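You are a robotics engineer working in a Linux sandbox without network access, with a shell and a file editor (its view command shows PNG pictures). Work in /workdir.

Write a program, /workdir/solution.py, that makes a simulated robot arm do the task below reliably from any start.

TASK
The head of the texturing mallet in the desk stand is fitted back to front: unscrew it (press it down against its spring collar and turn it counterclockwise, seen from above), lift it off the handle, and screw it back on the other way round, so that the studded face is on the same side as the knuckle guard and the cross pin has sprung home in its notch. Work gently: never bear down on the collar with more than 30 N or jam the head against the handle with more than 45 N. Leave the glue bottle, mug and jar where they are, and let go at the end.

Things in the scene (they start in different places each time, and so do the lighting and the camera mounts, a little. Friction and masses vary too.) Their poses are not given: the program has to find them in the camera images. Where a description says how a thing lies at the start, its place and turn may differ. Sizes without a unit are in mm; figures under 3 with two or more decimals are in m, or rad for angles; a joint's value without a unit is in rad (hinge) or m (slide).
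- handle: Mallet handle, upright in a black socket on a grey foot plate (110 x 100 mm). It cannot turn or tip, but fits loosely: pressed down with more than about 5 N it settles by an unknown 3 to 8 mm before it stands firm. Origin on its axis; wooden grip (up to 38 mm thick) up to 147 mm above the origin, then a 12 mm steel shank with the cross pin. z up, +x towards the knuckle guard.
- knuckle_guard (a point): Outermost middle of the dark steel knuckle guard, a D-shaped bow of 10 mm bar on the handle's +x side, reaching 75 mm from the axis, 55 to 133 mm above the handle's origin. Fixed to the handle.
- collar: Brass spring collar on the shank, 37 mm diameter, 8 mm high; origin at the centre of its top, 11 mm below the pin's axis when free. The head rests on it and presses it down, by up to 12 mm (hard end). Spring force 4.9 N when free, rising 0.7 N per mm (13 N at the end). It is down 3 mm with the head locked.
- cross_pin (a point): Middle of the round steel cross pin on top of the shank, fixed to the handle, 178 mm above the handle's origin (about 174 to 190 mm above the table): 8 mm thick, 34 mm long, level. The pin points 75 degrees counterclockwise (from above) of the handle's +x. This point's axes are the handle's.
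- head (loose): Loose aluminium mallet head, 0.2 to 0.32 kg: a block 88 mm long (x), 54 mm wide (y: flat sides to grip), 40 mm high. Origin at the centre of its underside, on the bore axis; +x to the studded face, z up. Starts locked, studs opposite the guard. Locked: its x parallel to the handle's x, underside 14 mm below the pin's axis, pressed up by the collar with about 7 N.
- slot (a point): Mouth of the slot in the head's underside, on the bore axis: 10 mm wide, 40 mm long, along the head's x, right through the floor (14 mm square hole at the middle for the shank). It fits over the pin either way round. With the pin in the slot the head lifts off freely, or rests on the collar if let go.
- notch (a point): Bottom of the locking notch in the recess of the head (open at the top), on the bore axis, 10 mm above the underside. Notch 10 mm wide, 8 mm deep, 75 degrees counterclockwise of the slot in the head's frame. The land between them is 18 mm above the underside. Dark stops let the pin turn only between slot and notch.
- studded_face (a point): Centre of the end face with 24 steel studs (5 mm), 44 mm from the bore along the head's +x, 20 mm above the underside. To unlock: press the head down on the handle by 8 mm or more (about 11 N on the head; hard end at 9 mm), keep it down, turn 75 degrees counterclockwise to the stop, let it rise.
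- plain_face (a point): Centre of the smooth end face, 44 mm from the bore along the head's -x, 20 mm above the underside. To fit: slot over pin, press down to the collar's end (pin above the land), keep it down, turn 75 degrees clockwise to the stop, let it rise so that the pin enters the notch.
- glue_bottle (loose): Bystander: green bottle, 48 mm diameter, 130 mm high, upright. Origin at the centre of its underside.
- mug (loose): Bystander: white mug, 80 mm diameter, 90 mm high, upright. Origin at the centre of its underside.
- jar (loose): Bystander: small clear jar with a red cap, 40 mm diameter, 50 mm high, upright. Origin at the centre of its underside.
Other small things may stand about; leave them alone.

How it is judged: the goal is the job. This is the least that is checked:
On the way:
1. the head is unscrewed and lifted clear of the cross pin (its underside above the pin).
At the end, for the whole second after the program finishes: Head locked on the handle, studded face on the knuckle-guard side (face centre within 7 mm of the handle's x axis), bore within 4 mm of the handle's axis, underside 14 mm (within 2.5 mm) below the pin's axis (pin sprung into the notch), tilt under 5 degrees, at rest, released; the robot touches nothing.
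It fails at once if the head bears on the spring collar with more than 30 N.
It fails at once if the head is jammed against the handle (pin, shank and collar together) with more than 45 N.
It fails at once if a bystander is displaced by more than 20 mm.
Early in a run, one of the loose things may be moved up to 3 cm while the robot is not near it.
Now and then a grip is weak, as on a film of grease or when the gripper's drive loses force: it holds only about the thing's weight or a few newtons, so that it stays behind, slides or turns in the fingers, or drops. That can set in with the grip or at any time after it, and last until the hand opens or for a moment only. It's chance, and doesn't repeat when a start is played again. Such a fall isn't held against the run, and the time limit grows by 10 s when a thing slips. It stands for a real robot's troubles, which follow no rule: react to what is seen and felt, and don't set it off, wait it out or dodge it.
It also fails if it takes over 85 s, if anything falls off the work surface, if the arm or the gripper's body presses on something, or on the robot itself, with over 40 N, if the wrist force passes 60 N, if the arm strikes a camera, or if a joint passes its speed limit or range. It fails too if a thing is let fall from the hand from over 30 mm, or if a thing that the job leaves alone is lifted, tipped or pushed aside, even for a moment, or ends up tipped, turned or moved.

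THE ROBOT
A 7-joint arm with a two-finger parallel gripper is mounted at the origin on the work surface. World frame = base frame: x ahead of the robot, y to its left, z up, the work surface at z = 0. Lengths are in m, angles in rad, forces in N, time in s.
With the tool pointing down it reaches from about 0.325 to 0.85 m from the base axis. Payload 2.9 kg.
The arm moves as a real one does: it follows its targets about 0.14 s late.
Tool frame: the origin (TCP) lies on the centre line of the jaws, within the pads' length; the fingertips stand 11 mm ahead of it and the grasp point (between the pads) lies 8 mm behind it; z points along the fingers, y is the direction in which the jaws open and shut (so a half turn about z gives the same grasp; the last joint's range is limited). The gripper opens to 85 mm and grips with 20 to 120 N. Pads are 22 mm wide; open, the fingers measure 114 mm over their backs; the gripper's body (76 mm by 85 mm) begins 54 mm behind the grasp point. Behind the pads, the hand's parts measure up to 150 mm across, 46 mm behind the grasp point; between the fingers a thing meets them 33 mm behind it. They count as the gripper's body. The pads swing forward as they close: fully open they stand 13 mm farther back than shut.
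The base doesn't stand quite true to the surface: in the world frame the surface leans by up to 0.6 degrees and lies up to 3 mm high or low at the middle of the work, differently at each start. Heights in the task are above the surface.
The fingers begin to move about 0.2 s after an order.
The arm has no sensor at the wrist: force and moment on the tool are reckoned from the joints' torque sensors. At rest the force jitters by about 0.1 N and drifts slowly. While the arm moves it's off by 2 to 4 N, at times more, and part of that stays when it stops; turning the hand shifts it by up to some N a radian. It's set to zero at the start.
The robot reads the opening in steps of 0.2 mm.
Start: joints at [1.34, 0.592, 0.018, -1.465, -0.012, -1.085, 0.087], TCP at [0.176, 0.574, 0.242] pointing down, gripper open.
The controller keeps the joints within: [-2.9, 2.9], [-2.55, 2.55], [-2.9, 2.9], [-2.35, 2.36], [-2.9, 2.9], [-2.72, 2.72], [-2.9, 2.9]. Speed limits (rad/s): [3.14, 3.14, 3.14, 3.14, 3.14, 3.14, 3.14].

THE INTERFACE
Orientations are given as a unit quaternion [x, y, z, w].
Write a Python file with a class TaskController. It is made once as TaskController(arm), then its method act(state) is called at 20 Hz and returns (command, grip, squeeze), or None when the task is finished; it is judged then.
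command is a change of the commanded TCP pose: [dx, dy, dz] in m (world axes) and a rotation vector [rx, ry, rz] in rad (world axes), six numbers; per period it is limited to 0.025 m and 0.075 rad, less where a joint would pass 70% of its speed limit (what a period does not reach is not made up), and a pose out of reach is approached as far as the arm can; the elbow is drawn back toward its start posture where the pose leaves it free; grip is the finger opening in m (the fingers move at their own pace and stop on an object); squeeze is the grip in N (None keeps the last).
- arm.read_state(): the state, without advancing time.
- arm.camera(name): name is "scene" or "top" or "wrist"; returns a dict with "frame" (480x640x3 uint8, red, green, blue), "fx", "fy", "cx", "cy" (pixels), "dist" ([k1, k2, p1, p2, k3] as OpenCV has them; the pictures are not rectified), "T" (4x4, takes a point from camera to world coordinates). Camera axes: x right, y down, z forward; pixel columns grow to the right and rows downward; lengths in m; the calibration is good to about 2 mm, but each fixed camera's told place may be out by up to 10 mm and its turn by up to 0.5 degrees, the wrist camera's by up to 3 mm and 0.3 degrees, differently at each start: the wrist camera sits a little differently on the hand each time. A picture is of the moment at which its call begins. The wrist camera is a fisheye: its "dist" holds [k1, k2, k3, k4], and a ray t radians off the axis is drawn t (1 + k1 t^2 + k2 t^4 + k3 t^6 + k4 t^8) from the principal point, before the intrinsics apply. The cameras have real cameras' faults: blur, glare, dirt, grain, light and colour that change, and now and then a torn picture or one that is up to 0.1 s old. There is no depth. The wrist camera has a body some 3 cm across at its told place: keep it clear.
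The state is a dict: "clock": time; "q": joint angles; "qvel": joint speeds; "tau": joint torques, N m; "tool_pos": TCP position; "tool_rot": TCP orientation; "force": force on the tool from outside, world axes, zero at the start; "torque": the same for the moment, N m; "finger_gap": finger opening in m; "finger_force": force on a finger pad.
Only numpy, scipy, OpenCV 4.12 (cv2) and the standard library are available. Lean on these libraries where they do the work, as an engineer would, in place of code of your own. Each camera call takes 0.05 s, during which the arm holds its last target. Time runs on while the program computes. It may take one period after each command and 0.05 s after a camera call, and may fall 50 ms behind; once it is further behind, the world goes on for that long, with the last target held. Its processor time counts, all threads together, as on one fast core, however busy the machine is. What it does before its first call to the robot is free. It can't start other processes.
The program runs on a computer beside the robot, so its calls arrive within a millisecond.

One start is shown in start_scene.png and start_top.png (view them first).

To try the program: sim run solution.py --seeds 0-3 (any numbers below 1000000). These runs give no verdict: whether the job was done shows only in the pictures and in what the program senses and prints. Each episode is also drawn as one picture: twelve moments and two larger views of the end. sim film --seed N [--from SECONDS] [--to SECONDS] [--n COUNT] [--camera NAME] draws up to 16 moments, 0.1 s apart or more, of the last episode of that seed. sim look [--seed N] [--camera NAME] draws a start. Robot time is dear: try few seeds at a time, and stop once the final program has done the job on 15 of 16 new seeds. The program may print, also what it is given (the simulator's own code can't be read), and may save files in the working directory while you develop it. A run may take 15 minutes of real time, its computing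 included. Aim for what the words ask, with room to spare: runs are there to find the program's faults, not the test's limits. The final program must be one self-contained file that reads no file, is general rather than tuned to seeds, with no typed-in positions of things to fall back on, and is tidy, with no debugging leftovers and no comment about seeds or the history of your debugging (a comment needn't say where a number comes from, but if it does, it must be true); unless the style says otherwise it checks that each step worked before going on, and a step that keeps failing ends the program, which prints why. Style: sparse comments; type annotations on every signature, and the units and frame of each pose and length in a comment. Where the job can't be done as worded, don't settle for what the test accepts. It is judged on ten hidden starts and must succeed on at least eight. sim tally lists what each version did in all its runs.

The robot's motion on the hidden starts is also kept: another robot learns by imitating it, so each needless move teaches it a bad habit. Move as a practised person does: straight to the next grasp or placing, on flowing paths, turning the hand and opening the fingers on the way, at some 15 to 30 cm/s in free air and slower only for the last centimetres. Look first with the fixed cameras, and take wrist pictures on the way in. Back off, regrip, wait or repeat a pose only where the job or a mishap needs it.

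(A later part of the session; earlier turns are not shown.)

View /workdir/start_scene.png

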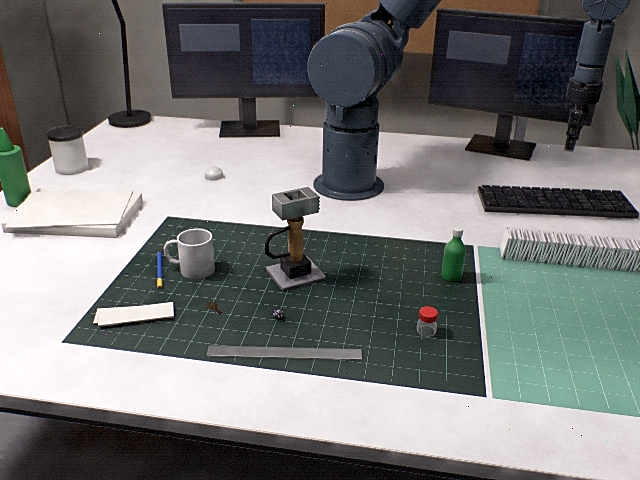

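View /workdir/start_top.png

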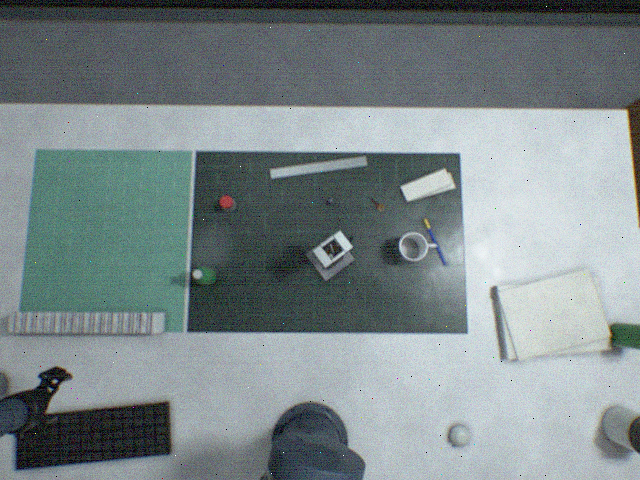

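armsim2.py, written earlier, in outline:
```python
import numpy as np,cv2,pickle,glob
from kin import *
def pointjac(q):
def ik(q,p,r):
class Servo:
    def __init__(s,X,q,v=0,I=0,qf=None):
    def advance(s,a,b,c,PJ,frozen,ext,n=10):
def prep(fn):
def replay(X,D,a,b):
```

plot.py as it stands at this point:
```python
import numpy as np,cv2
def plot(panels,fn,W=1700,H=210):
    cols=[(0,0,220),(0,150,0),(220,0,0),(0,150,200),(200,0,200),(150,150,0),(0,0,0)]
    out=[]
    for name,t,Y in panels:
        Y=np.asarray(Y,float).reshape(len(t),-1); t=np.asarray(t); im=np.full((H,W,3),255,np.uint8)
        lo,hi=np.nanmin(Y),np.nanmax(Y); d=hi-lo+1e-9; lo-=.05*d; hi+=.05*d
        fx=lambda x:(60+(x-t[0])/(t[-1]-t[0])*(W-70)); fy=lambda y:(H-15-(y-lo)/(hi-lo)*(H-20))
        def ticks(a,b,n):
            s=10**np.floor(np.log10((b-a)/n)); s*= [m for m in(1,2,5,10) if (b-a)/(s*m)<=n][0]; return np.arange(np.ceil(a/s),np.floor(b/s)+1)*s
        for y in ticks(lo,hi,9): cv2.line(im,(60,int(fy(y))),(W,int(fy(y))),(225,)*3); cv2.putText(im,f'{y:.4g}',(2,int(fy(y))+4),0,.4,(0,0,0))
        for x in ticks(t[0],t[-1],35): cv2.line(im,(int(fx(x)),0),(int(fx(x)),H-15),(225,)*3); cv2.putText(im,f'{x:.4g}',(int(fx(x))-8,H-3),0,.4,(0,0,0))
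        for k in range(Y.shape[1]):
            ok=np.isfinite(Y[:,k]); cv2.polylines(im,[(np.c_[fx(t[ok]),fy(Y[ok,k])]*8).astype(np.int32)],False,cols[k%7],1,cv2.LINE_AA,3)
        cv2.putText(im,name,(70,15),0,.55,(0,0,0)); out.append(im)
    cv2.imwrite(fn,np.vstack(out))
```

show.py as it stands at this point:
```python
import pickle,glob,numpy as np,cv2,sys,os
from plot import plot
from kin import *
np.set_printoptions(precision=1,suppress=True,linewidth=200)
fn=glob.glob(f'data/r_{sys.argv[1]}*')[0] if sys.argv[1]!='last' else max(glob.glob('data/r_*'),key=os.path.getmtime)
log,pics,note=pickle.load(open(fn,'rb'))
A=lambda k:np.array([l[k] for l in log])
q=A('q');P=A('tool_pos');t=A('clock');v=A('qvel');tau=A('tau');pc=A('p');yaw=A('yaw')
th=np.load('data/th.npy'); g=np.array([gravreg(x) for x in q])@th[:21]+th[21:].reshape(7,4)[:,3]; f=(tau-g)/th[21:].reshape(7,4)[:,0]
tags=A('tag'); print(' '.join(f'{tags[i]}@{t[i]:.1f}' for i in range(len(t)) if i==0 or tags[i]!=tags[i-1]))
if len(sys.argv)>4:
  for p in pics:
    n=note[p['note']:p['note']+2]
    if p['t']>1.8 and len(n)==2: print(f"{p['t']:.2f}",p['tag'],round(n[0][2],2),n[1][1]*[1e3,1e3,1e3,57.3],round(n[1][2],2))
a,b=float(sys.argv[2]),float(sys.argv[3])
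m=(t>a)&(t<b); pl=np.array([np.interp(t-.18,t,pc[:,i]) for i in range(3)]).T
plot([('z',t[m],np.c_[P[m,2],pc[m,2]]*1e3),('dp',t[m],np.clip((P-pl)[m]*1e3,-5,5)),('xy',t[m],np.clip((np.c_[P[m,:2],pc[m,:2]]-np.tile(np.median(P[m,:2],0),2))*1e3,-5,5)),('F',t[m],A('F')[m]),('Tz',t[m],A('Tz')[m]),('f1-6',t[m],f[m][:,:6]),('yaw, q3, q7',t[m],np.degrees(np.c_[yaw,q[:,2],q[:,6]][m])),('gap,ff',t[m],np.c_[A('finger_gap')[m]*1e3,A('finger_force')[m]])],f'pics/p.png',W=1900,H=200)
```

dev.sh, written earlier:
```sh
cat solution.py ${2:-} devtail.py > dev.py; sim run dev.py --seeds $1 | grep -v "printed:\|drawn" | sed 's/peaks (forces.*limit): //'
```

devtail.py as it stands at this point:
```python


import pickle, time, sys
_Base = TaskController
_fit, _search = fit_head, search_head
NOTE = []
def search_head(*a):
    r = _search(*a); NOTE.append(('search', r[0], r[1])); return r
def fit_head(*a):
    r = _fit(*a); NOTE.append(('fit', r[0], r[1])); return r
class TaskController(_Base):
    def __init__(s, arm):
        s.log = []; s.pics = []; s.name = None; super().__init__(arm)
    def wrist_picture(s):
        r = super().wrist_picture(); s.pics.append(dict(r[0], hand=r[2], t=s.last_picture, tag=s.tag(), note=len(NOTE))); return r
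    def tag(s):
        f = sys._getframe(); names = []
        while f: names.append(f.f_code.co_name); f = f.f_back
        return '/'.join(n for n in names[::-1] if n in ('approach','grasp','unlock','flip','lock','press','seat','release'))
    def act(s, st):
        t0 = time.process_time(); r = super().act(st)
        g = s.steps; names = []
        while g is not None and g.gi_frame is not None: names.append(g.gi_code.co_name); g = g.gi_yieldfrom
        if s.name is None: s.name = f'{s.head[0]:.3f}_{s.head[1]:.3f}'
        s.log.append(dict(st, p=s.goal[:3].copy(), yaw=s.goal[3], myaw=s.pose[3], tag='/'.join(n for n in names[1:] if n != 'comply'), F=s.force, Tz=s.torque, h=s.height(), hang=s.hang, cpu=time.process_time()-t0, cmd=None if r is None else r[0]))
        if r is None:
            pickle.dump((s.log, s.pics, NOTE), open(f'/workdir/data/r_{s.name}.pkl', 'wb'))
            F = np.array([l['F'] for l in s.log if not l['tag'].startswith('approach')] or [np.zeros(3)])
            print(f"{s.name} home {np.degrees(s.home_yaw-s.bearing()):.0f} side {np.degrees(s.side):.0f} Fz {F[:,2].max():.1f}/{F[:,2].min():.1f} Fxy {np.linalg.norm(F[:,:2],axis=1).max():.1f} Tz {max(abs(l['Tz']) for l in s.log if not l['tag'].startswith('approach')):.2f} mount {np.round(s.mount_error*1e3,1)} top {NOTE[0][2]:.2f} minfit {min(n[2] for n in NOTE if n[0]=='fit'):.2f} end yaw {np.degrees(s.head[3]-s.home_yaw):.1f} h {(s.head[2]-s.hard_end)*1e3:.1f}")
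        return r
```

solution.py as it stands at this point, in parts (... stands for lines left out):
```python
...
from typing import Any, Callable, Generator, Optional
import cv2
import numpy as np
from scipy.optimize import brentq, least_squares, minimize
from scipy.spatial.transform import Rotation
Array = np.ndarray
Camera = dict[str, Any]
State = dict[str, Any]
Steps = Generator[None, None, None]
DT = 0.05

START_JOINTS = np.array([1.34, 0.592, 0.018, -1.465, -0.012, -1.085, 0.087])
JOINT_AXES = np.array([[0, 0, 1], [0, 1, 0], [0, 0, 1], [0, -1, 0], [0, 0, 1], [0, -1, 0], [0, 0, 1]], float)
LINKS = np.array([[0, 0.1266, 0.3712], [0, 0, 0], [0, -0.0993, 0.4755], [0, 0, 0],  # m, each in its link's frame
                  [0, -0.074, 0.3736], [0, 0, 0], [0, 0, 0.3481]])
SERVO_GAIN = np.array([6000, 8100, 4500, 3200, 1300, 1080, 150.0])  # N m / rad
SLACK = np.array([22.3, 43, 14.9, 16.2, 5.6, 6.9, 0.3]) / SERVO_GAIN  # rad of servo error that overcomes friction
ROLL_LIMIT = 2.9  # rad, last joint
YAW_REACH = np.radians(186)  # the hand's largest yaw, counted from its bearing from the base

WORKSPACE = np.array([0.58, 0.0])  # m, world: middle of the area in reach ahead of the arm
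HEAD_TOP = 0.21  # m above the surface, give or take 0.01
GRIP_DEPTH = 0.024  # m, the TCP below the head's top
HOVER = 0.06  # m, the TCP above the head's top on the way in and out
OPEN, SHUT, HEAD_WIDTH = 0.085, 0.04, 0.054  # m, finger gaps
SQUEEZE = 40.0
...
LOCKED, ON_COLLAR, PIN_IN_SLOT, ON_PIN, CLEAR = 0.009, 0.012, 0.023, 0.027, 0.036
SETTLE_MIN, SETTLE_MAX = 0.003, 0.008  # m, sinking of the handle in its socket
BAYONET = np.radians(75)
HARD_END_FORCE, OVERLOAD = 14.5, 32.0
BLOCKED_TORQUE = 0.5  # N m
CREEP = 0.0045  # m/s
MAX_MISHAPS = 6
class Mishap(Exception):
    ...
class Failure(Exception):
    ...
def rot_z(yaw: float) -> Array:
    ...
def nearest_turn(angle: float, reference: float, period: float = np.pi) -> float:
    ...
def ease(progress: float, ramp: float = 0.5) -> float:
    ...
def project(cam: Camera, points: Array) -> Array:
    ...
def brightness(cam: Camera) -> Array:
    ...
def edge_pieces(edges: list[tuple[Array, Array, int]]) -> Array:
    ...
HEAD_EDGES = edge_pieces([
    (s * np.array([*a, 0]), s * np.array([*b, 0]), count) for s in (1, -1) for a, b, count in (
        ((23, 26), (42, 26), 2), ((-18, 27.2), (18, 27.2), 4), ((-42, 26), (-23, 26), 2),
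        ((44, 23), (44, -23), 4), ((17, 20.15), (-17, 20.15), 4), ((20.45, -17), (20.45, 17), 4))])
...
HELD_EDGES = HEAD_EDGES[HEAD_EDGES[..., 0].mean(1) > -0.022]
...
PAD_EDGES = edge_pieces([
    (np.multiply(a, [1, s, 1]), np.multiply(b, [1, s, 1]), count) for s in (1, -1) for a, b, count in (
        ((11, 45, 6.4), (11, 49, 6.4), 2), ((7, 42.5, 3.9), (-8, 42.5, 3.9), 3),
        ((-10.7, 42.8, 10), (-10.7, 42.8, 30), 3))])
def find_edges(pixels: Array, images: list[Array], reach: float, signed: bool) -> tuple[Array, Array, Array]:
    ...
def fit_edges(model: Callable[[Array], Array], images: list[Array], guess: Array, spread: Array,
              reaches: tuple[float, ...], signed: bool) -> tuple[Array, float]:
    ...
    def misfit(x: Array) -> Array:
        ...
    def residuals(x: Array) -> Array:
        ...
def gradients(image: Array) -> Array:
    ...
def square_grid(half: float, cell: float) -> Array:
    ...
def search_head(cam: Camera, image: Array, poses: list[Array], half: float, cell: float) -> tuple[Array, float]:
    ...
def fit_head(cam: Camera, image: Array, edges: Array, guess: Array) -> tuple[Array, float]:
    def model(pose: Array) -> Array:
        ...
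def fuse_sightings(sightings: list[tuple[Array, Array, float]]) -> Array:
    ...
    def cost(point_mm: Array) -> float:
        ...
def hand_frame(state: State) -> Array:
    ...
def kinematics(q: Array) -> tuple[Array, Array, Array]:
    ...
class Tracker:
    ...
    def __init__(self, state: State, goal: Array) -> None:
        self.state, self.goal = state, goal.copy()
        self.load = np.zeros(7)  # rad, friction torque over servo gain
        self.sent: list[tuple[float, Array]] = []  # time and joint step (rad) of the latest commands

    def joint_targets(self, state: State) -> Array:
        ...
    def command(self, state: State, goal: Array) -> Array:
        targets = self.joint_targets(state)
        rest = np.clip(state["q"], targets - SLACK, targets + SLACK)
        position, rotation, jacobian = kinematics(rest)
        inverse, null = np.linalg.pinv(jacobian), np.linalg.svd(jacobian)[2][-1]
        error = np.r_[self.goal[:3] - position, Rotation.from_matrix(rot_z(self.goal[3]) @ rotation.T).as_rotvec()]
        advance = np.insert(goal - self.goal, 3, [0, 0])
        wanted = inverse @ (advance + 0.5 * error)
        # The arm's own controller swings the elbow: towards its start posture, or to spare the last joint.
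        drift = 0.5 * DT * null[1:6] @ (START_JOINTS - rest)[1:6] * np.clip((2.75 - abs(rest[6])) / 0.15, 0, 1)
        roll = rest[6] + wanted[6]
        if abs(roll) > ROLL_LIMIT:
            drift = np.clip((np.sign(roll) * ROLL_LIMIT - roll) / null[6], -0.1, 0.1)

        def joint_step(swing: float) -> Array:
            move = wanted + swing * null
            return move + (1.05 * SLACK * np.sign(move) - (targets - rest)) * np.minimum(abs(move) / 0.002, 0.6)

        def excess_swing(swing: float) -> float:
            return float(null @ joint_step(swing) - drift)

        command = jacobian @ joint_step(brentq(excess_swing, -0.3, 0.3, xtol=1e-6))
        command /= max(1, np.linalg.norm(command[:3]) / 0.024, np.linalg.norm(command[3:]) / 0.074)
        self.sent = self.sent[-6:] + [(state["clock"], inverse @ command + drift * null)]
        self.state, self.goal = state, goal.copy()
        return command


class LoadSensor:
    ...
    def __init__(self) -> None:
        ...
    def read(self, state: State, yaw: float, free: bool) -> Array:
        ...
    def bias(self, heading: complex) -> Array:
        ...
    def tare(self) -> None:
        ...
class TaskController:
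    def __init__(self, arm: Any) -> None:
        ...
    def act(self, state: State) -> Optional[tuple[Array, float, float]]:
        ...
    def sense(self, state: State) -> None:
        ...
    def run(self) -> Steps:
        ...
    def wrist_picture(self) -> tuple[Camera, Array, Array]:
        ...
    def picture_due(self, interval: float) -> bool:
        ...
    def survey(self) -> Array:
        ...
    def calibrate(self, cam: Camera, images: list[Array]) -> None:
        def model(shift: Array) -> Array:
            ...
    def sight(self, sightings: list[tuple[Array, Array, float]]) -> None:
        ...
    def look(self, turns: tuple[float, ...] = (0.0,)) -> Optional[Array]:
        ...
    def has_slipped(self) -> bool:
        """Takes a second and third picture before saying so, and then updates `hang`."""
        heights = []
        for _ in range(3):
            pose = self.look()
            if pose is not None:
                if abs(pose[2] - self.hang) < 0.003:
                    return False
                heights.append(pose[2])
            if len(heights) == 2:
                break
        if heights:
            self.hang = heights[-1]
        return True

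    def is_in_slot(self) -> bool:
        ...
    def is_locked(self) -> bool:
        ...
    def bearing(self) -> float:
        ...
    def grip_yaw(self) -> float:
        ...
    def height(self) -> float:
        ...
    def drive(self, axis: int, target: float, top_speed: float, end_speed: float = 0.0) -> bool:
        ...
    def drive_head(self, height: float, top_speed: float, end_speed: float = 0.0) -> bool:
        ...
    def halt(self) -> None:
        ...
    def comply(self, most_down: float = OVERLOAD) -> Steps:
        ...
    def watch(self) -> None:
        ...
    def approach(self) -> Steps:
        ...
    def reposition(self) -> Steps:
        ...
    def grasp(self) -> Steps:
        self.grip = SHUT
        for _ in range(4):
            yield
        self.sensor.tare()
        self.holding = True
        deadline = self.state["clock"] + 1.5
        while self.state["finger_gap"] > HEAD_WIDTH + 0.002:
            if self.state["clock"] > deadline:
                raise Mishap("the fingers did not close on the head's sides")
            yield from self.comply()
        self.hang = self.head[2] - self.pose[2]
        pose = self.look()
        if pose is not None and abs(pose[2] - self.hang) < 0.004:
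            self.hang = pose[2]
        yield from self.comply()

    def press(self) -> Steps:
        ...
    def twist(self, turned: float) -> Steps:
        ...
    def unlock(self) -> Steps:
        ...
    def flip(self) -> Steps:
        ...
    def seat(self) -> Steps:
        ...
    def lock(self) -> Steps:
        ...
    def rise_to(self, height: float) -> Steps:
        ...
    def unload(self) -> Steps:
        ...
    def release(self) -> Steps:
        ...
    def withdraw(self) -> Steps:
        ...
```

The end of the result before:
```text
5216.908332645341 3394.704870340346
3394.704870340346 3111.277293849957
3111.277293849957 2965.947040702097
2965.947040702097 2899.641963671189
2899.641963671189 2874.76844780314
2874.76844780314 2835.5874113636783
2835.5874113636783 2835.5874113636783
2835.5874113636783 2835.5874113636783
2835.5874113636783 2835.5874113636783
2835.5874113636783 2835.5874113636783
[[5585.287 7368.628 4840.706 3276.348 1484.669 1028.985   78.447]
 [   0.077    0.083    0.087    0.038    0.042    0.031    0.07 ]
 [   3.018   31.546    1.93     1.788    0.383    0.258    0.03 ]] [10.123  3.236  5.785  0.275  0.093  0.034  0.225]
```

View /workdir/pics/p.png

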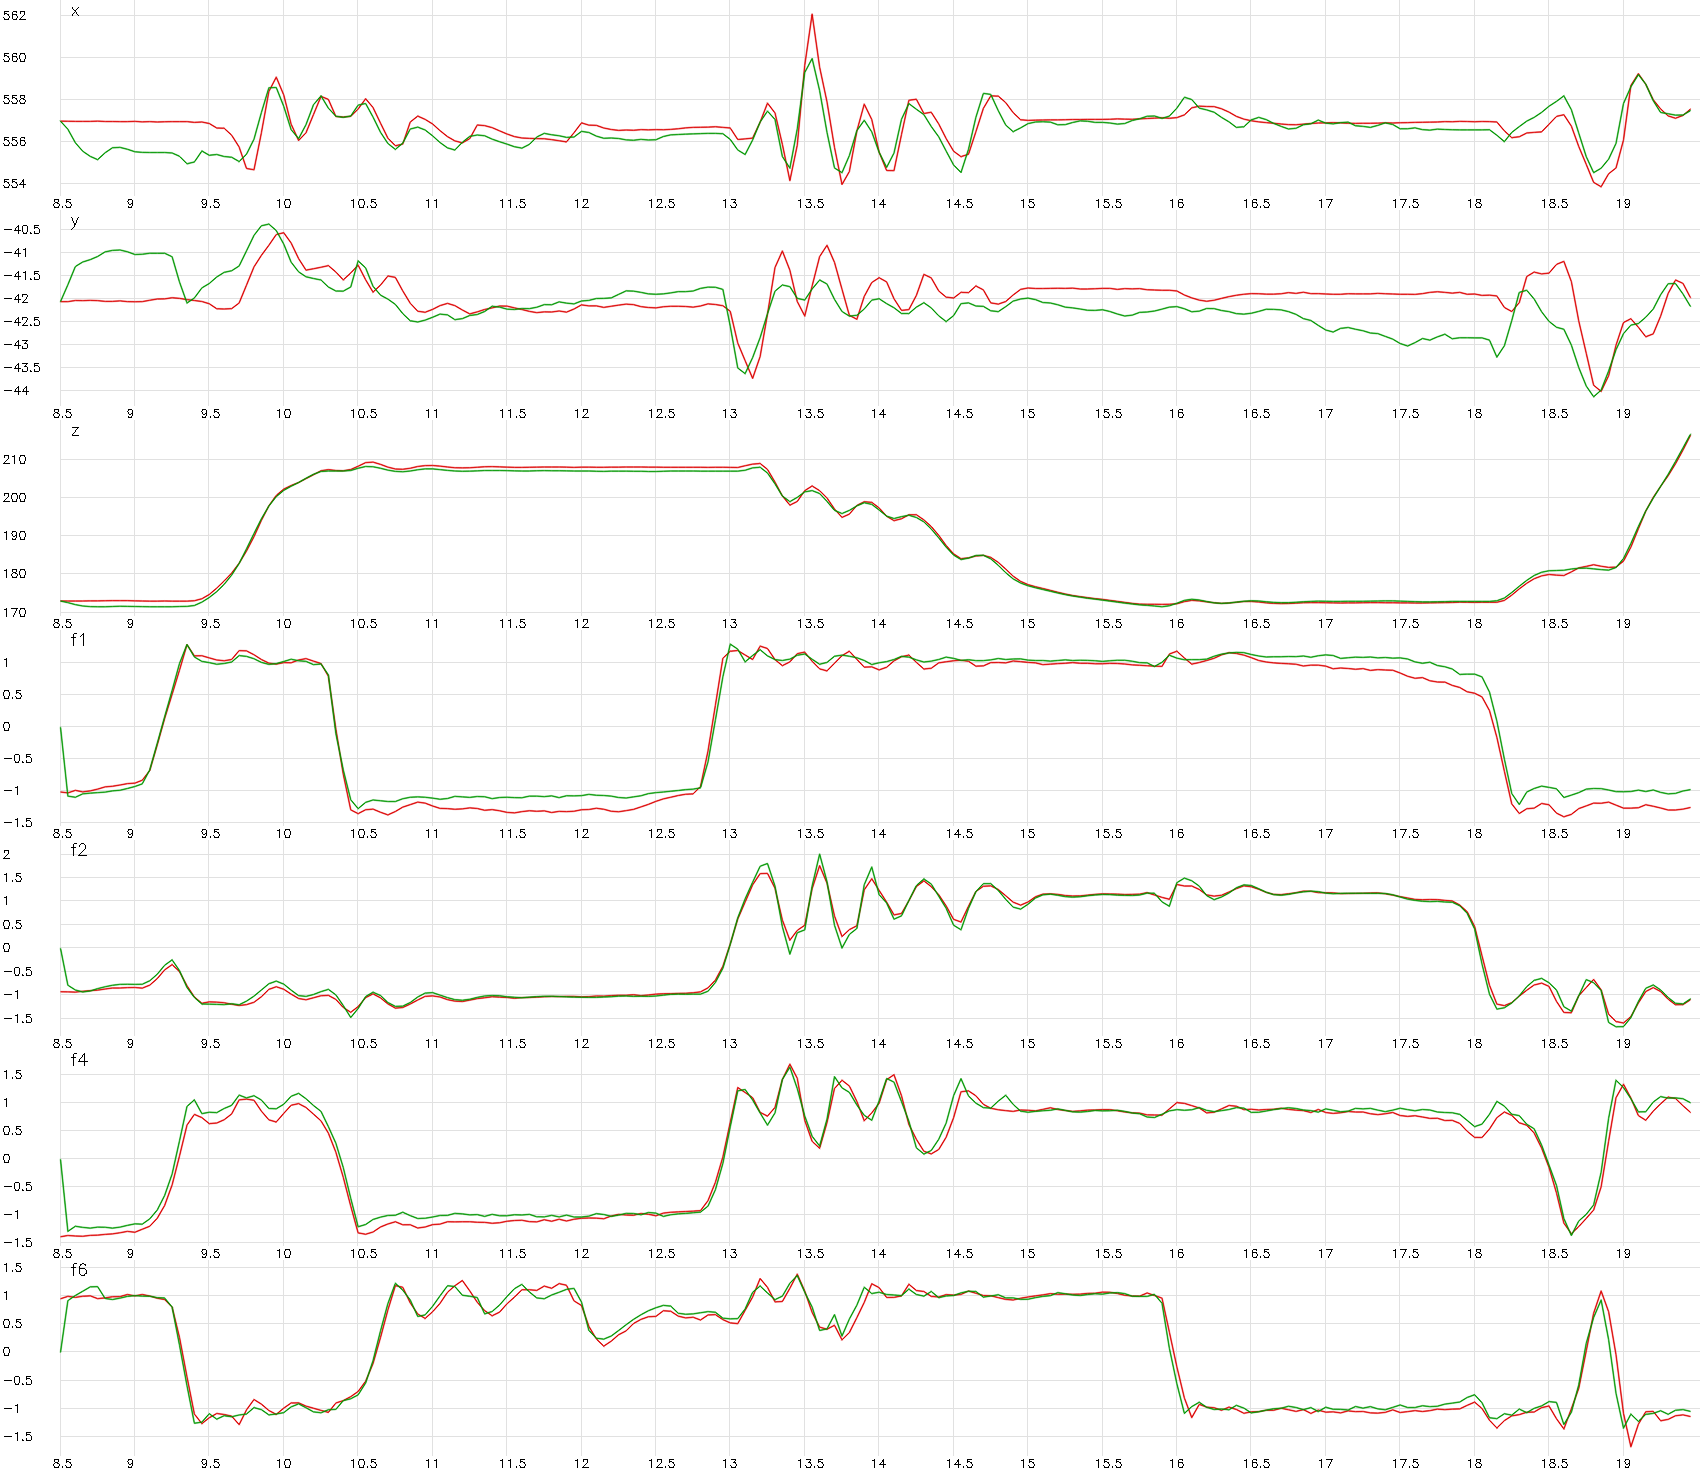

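```bash
cd /workdir; cat > trk2.py <<'E'
from solution import *
PRM=dict(eps=.002,alpha=.5,tl=.6,top=1.05,kg=.15,td=1.,ma=1.,slide=.006,imod=0.)
SERVO_GAIN = np.array([5600, 7400, 4800, 3300, 1480, 1030, 80.0])
SERVO_DAMPING=np.array([.077,.083,.087,.038,.042,.031,.07])
FRICTION=np.array([22.3, 43, 14.9, 16.2, 5.6, 6.9, 0.3]); SLACK=FRICTION/SERVO_GAIN
VISC=np.array([17,29,8,11,2.3,3.1,.4]); INERTIA=np.array([7,36,3,4,.8,.6,.03])
class Tracker:
    def __init__(self, state, goal):
        self.state, self.goal = state, goal.copy(); self.bias=state['tau'].copy(); self.sent=[]
    def joint_targets(self, state):
        P=PRM; speed, now = state["qvel"], state["clock"]; dt=max(now - self.state["clock"], DT)
        before=self.state['qvel']
        sliding = np.clip(np.minimum(abs(before), abs(speed)) / P['slide'] - 0.3, 0, 1) * (before * speed > 0)
        holding=(state['tau']+self.state['tau'])/2-FRICTION*np.sign(speed)-VISC*speed-P['ma']*INERTIA*(speed-before)/dt
        self.bias+=P['kg']*sliding*(holding-self.bias)
        td=SERVO_DAMPING*P['td']; under_way=0
        for when,step in self.sent:
            age=now-when-.059
            under_way=under_way+step*(np.exp(-age/.093)*(1-td/.093) if age>.02 else 1-.03-td*3.2)
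        return state["q"] + (state['tau']-self.bias)/SERVO_GAIN + under_way + td*speed
    def command(self, state, goal):
        P=PRM
        targets = self.joint_targets(state)
        rest = np.clip(state["q"], targets - SLACK, targets + SLACK)
        position, rotation, jacobian = kinematics(rest)
        inverse, null = np.linalg.pinv(jacobian), np.linalg.svd(jacobian)[2][-1]
        error = np.r_[self.goal[:3] - position, Rotation.from_matrix(rot_z(self.goal[3]) @ rotation.T).as_rotvec()]
        advance = np.insert(goal - self.goal, 3, [0, 0])
        wanted = inverse @ (advance + P['alpha'] * error)
        drift = 0.5 * DT * null[1:6] @ (START_JOINTS - rest)[1:6] * np.clip((2.75 - abs(rest[6])) / 0.15, 0, 1)
        roll = rest[6] + wanted[6]
        if abs(roll) > ROLL_LIMIT:
            drift = np.clip((np.sign(roll) * ROLL_LIMIT - roll) / null[6], -0.1, 0.1)
        def joint_step(swing):
            move = wanted + swing * null
            return move + (P['top'] * SLACK * np.sign(move) - (targets - rest)) * np.minimum(abs(move) / P['eps'], P['tl'])
        command = jacobian @ joint_step(brentq(lambda s:null @ joint_step(s) - drift, -0.3, 0.3, xtol=1e-6))
        command /= max(1, np.linalg.norm(command[:3]) / 0.024, np.linalg.norm(command[3:]) / 0.074)
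        self.sent = self.sent[-9:] + [(state["clock"], inverse @ command + drift * null)]
        self.state, self.goal = state, goal.copy()
        return command
E
cat > t3.py <<'E'
import trk2,solution,numpy as np,sys,pickle
from armsim2 import *
from plot import plot
log=pickle.load(open('data/id1.pkl','rb'))[0]; A=lambda k:np.array([l[k] for l in log]); t=A('clock'); G0=np.c_[A('p'),A('yaw')]; FZ=A('F')[:,2]*(t>4.7); th=np.load('data/th.npy'); XS=np.load('data/servo.npy')
def run(seed,cls):
    rg=np.random.RandomState(seed); x,y=rg.uniform(.45,.64),rg.uniform(-.07,.17); a=np.arctan2(y,x)+np.radians(rg.uniform(-110,-69))
    w=np.clip((G0[:,3:]-G0[0,3])/(G0[70,3]-G0[0,3]),0,1); w[70:]=1; G=G0+w*([x,y,G0[80,2],a]-G0[80])*[1,1,0,1]
    s=Servo(XS+rg.randn(28)*np.r_[[.07]*24,.07,.04,.04,.1],Q0); s.Fc=FC*rg.uniform(.93,1.07,7); p,r,_,_=fk(Q0); H=[Q0]*3; L=[]; tr=None; Fe=np.zeros(3)
    def adv(qc,fz):
        H.append(qc); J=fk(s.q[0])[2]; s.advance(*H[-3:],pointjac(s.q[0]),fz>5,lambda q:J[2]*max(fz,0))
    for k in range(len(t)-1):
        now=t[k]
        for i in range(int(round((t[k+1]-t[k])/.05))-1): adv(H[-1],FZ[k]); now+=.05
        q=s.q[0]; st=dict(clock=now,q=q+rg.randn(7)*2e-5,qvel=s.v[0]+rg.randn(7)*.001,tau=s.tau[0]+gravreg(q)@th[:21]+rg.randn(7)*.004*FC)
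        if tr is None: tr=cls(st,G[0])
        c=tr.command(st,G[k]); L.append(np.r_[now,fk(q)[0],G[k],FZ[k],s.tau[0]/FC,c]); p=p+c[:3]; r=cv2.Rodrigues(c[3:])[0]@r; adv(ik(H[-1],p,r),FZ[k])
    L=np.array(L); T=L[:,0]; e=(L[:,1:4]-np.array([np.mean([np.interp(T-d,T,L[:,4+i]) for d in(.08,.14,.26)],0) for i in range(3)]).T)*1e3
    return L,e
def score(prm):
    trk2.PRM.update(prm); o=[]
    for sd in range(4):
        L,e=run(sd,solution.Tracker if prm.get('old') else trk2.Tracker); m=L[:,8]>8.5; fr=(L[:,0]>4.3)&~m&(L[:,0]<18.5); xy=np.linalg.norm(e[:,:2],axis=1)
        o.append([abs(e[m,2]).max(),e[m,2].std(),xy[m].max(),xy[m].mean(),abs(e[fr,2]).max(),xy[fr].max(),xy[fr].mean(),abs(np.diff(L[90:,16:19],axis=0)).mean()*1e3,abs(e[(L[:,0]>4.3)&(L[:,0]<4.9)]).max()])
    return np.mean(o,0)
def show(prm):
    trk2.PRM.update(prm); L,e=run(0,trk2.Tracker); m=L[:,0]>0; plot([('e',L[m,0],np.clip(e[m],-5,5)),('f',L[m,0],L[m,9:15]),('c',L[m,0],np.clip(L[m,16:19]*1e3,-6,6)),('z',L[m,0],L[m][:,[3,6]]),('yaw',L[m,0],L[m,7])],'pics/p.png')
if __name__=='__main__':
    from multiprocessing import Pool
    np.set_printoptions(precision=2,suppress=True,linewidth=200)
    base=dict(trk2.PRM,old=0); V=[{'old':1},{}]+[{k:v} for k,vs in dict(eps=(.001,.004),alpha=(.2,.35,.8),tl=(.3,1),top=(.9,1.2),kg=(.05,.3),td=(.7,1.3),ma=(0,),slide=(.003,)).items() for v in vs]
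    for v,r in zip(V,Pool(4).map(score,[dict(base,**v) for v in V])): print(r,v)
    show({})
E
OMP_NUM_THREADS=1 OPENBLAS_NUM_THREADS=1 python3 t3.py
```

View /workdir/pics/p.png

```text
[1.87 0.44 1.48 0.24 3.41 2.34 0.54 0.31 2.94] {'old': 1}
[1.62 0.4  1.69 0.33 2.56 2.28 0.59 0.2  2.32] {}
[1.52 0.4  1.76 0.34 2.67 2.08 0.6  0.27 2.35] {'eps': 0.001}
[1.85 0.41 1.61 0.32 2.56 2.55 0.58 0.16 2.27] {'eps': 0.004}
[2.06 0.49 2.01 0.43 3.43 2.82 0.79 0.16 3.22] {'alpha': 0.2}
[1.79 0.43 1.81 0.36 2.91 2.45 0.65 0.17 2.71] {'alpha': 0.35}
[1.39 0.36 1.54 0.3  2.12 2.08 0.53 0.27 1.76] {'alpha': 0.8}
[1.87 0.43 1.79 0.34 2.65 2.58 0.59 0.17 2.27] {'tl': 0.3}
[1.49 0.39 1.61 0.32 2.57 2.12 0.6  0.23 2.29] {'tl': 1}
[1.99 0.45 1.24 0.33 2.7  2.52 0.6  0.17 2.17] {'top': 0.9}
[1.36 0.47 1.94 0.47 2.79 1.97 0.76 0.24 2.22] {'top': 1.2}
[1.67 0.47 1.8  0.45 2.68 2.31 0.75 0.2  2.01] {'kg': 0.05}
[1.6  0.37 1.57 0.28 2.55 2.2  0.55 0.2  2.36] {'kg': 0.3}
[1.88 0.42 1.7  0.34 2.71 2.42 0.62 0.19 2.36] {'td': 0.7}
[1.43 0.38 1.66 0.33 2.57 2.16 0.57 0.22 2.27] {'td': 1.3}
[1.5  0.4  1.71 0.33 2.93 2.27 0.6  0.2  2.88] {'ma': 0}
[1.62 0.4  1.69 0.33 2.55 2.17 0.56 0.2  2.32] {'slide': 0.003}
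```

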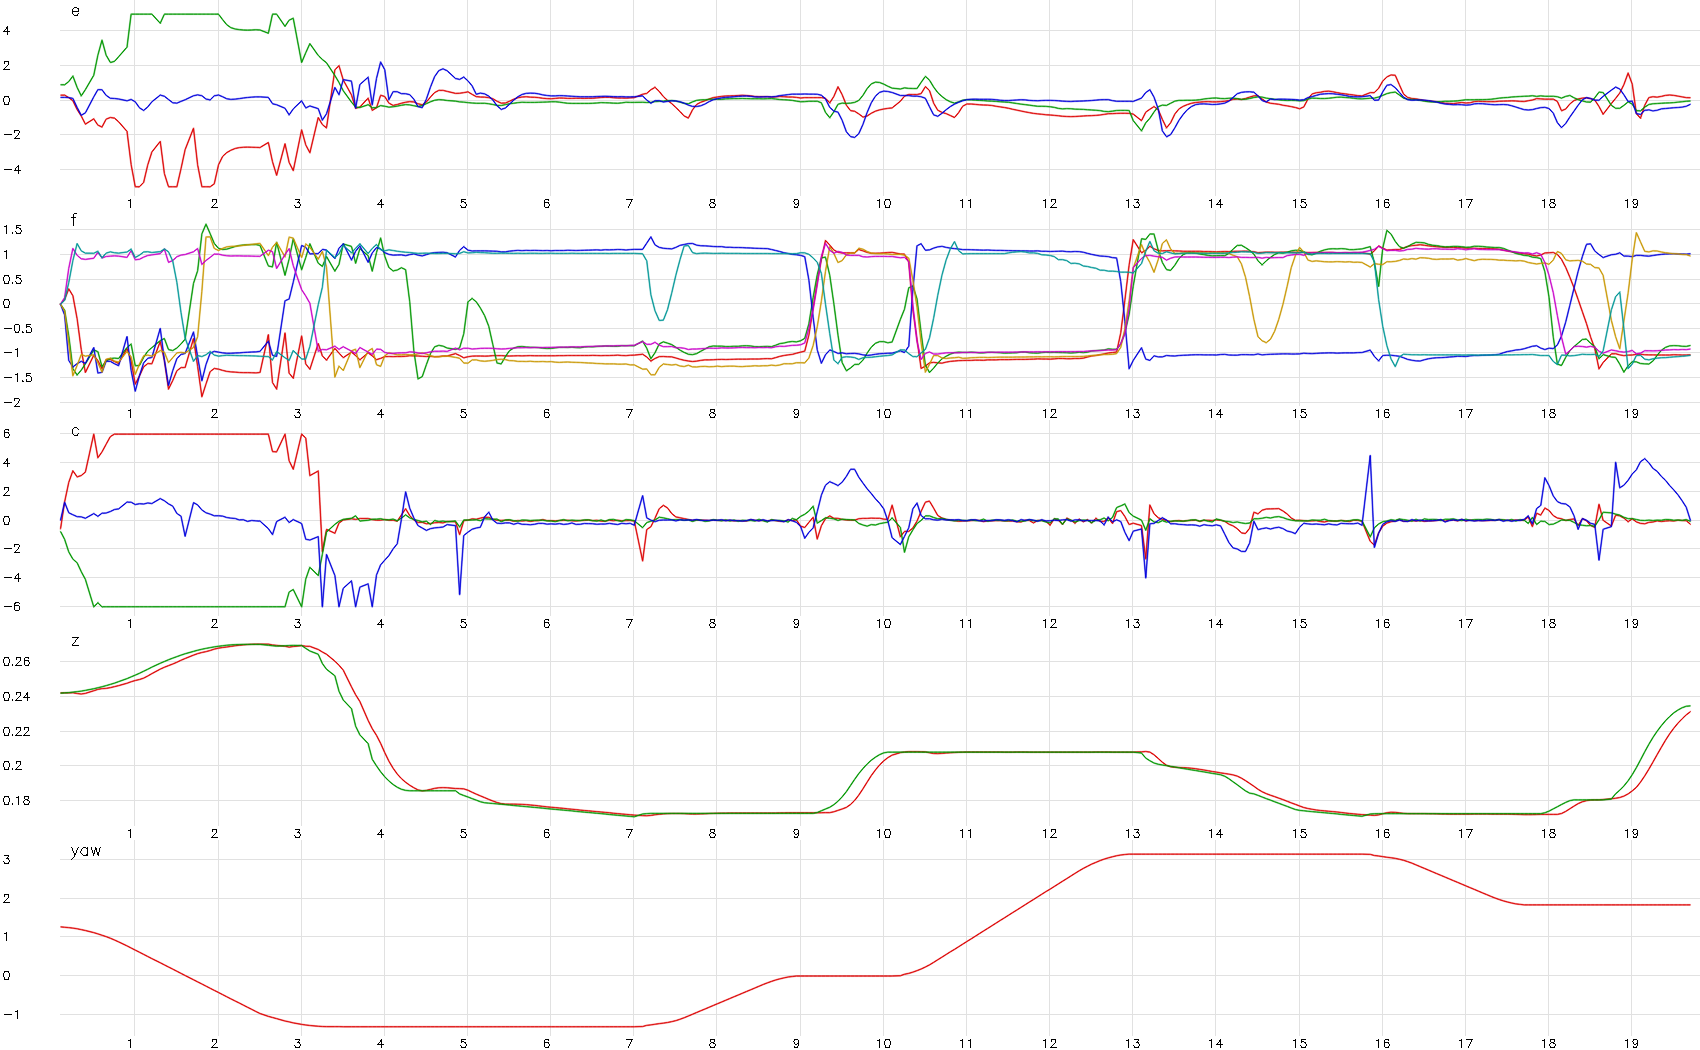

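```bash
cd /workdir; python3 - <<'E'
s=open('solution.py').read()
def rep(a,b):
    global s
    assert s.count(a)==1,a; s=s.replace(a,b)
a=s.index("SERVO_GAIN = np"); b=s.index("ROLL_LIMIT =")
s=s[:a]+'''SERVO_GAIN = np.array([5600, 7400, 4800, 3300, 1480, 1030, 80.0])  # N m / rad
SERVO_DAMPING = np.array([0.085, 0.09, 0.095, 0.042, 0.046, 0.035, 0.075])  # s, over the gain
SERVO_DELAY, SERVO_LAG = 0.059, 0.093  # s
FRICTION = np.array([22.3, 43, 14.9, 16.2, 5.6, 6.9, 0.3])  # N m
VISCOSITY = np.array([17, 29, 8, 11, 2.3, 3.1, 0.4])  # N m s / rad
INERTIA = np.array([7, 36, 3, 4, 0.8, 0.6, 0.03])  # kg m^2
SLACK = FRICTION / SERVO_GAIN  # rad of servo error that it takes to move a joint
'''+s[b:]
a=s.index("        self.load = np.zeros(7)"); b=s.index("    def command(self")
s=s[:a]+'''        self.static_torque = state["tau"].copy()  # N m that would hold each joint without friction
        self.sent: list[tuple[float, Array]] = []  # time and joint step (rad) of the latest commands

    def joint_targets(self, state: State) -> Array:
        """Where the servos are pulling the joints, counting the commands still under way."""
        speed, before, now = state["qvel"], self.state["qvel"], state["clock"]
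        acceleration = (speed - before) / max(now - self.state["clock"], DT)
        sliding = np.clip(np.minimum(abs(before), abs(speed)) / 0.005 - 0.3, 0, 1) * (before * speed > 0)
        moving_torque = FRICTION * np.sign(speed) + VISCOSITY * speed + INERTIA * acceleration
        torque = (state["tau"] + self.state["tau"]) / 2
        self.static_torque += 0.3 * sliding * (torque - moving_torque - self.static_torque)
        targets = state["q"] + (state["tau"] - self.static_torque) / SERVO_GAIN + SERVO_DAMPING * speed
        for when, step in self.sent:
            age = now - when - SERVO_DELAY
            unfelt = np.exp(-age / SERVO_LAG) * (1 - SERVO_DAMPING / SERVO_LAG)
            targets += step * (unfelt if age > 0.02 else 0.97 - 3.2 * SERVO_DAMPING)
        return targets

'''+s[b:]
rep("advance + 0.5 * error","advance + 0.6 * error")
rep("(1.05 * SLACK * np.sign(move) - (targets - rest)) * np.minimum(abs(move) / 0.002, 0.6)","(SLACK * np.sign(move) - (targets - rest)) * np.minimum(abs(move) / 0.0025, 0.7)")
rep("self.sent[-6:]","self.sent[-9:]")
rep('''        pose = self.look()
        if pose is not None:
            self.hang = pose[2]
        self.hard_end = self.pose[2] + self.hang
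        self.goal[2] += 0.0004
''','''        lowest = self.pose[2]
        self.goal[2] += 0.0004
        yield from self.comply()
        pose = self.look()
        if pose is not None:
            self.hang = pose[2]
        self.hard_end = lowest + self.hang
''')
open('solution.py','w').write(s)
s=open('devtail.py').read()
s=s.replace("if not l['tag'].startswith('approach')","if l['clock']>4 and l['tag'] not in ('approach','grasp')")
open('devtail.py','w').write(s)
E
rm data/r_*; bash dev.sh 8-11; python3 show.py 0.49 0 60 v
```

View /workdir/pics/p.png

```text
seed 8: ran (25.65 s)
  {'wrist_N': 21.87, 'joint_speed': 0.4}
    The head is locked, the other way round.
    0.496_0.055 home -51 side -180 Fz 21.8/-6.6 Fxy 4.2 Tz 0.15 mount [ 1.5 -2.2 -0.6] top 0.68 minfit 0.54 end yaw 180.5 h 10.8
seed 9: ran (25.9 s)
  {'wrist_N': 18.88, 'joint_speed': 0.4}
    The head is locked, the other way round.
    0.644_-0.017 home -42 side -180 Fz 17.3/-4.8 Fxy 14.5 Tz 0.24 mount [ 0.6  0.  -0.4] top 0.63 minfit 0.57 end yaw 179.3 h 8.4
seed 10: ran (20.8 s)
  {'wrist_N': 17.7, 'joint_speed': 0.41}
    The head is locked, the other way round.
    0.544_-0.028 home -84 side 0 Fz 18.1/-12.8 Fxy 4.3 Tz 0.29 mount [ 2.5 -3.   1.7] top 0.71 minfit 0.51 end yaw 180.0 h 9.4
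seed 11: ran (24.36 s, 0.26 s of it while the program computed)
  {'wrist_N': 21.2, 'joint_speed': 0.41}
    At 8.0 s the head rose in the fingers.
    The head is locked, the other way round.
    0.580_-0.068 home -89 side 0 Fz 22.2/-16.1 Fxy 5.6 Tz 0.52 mount [ 3.  -0.4  0.8] top 0.59 minfit 0.20 end yaw 180.1 h 9.5
4 run
approach@0.0 grasp@3.9 unlock/press@4.4 unlock/twist@6.7 rise_to@8.7 release@9.2 reposition@9.6 grasp@13.4 flip@14.0 flip/seat@17.6 lock/press@19.1 lock/twist@20.6 lock/rise_to@22.6 release@22.9 withdraw@23.4 @24.4
2.05 approach 0.7 [495.2  63.6 209.9 -43.3] 0.54
2.25 approach 0.72 [495.3  62.9 209.2 -43.2] 0.62
2.45 approach 0.71 [494.9  62.2 210.4 -44.4] 0.56
2.65 approach 0.65 [495.3  62.2 210.5 -43.7] 0.89
2.85 approach 0.68 [494.9  62.6 209.9 -44. ] 0.78
3.05 approach 0.69 [494.5  62.9 209.1 -43.3] 0.71
3.25 approach 0.61 [495.   62.4 209.6 -43.7] 0.75
4.30 grasp 0.47 [ 0.4 -0.2 23.3 -0.1] 0.75
6.65 unlock/press 0.48 [ 0.5 -0.3 23.5 -0.2] 0.78
9.55 release 0.54 [-1.1 -0.8 23.3 -0.6] 0.75
13.90 grasp 0.52 [-0.1 -0.1 23.3  0.5] 0.72
14.70 flip 0.51 [-0.7 -0.2 22.9  0.5] 0.78
17.60 flip 0.59 [-2.8 -0.3 22.3  0.6] 0.84
20.55 lock/press 0.58 [-2.8 -0.2 22.3  0.8] 0.84
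23.35 release 0.43 [ 0.8  2.9 24.7  0.5] 0.59
```

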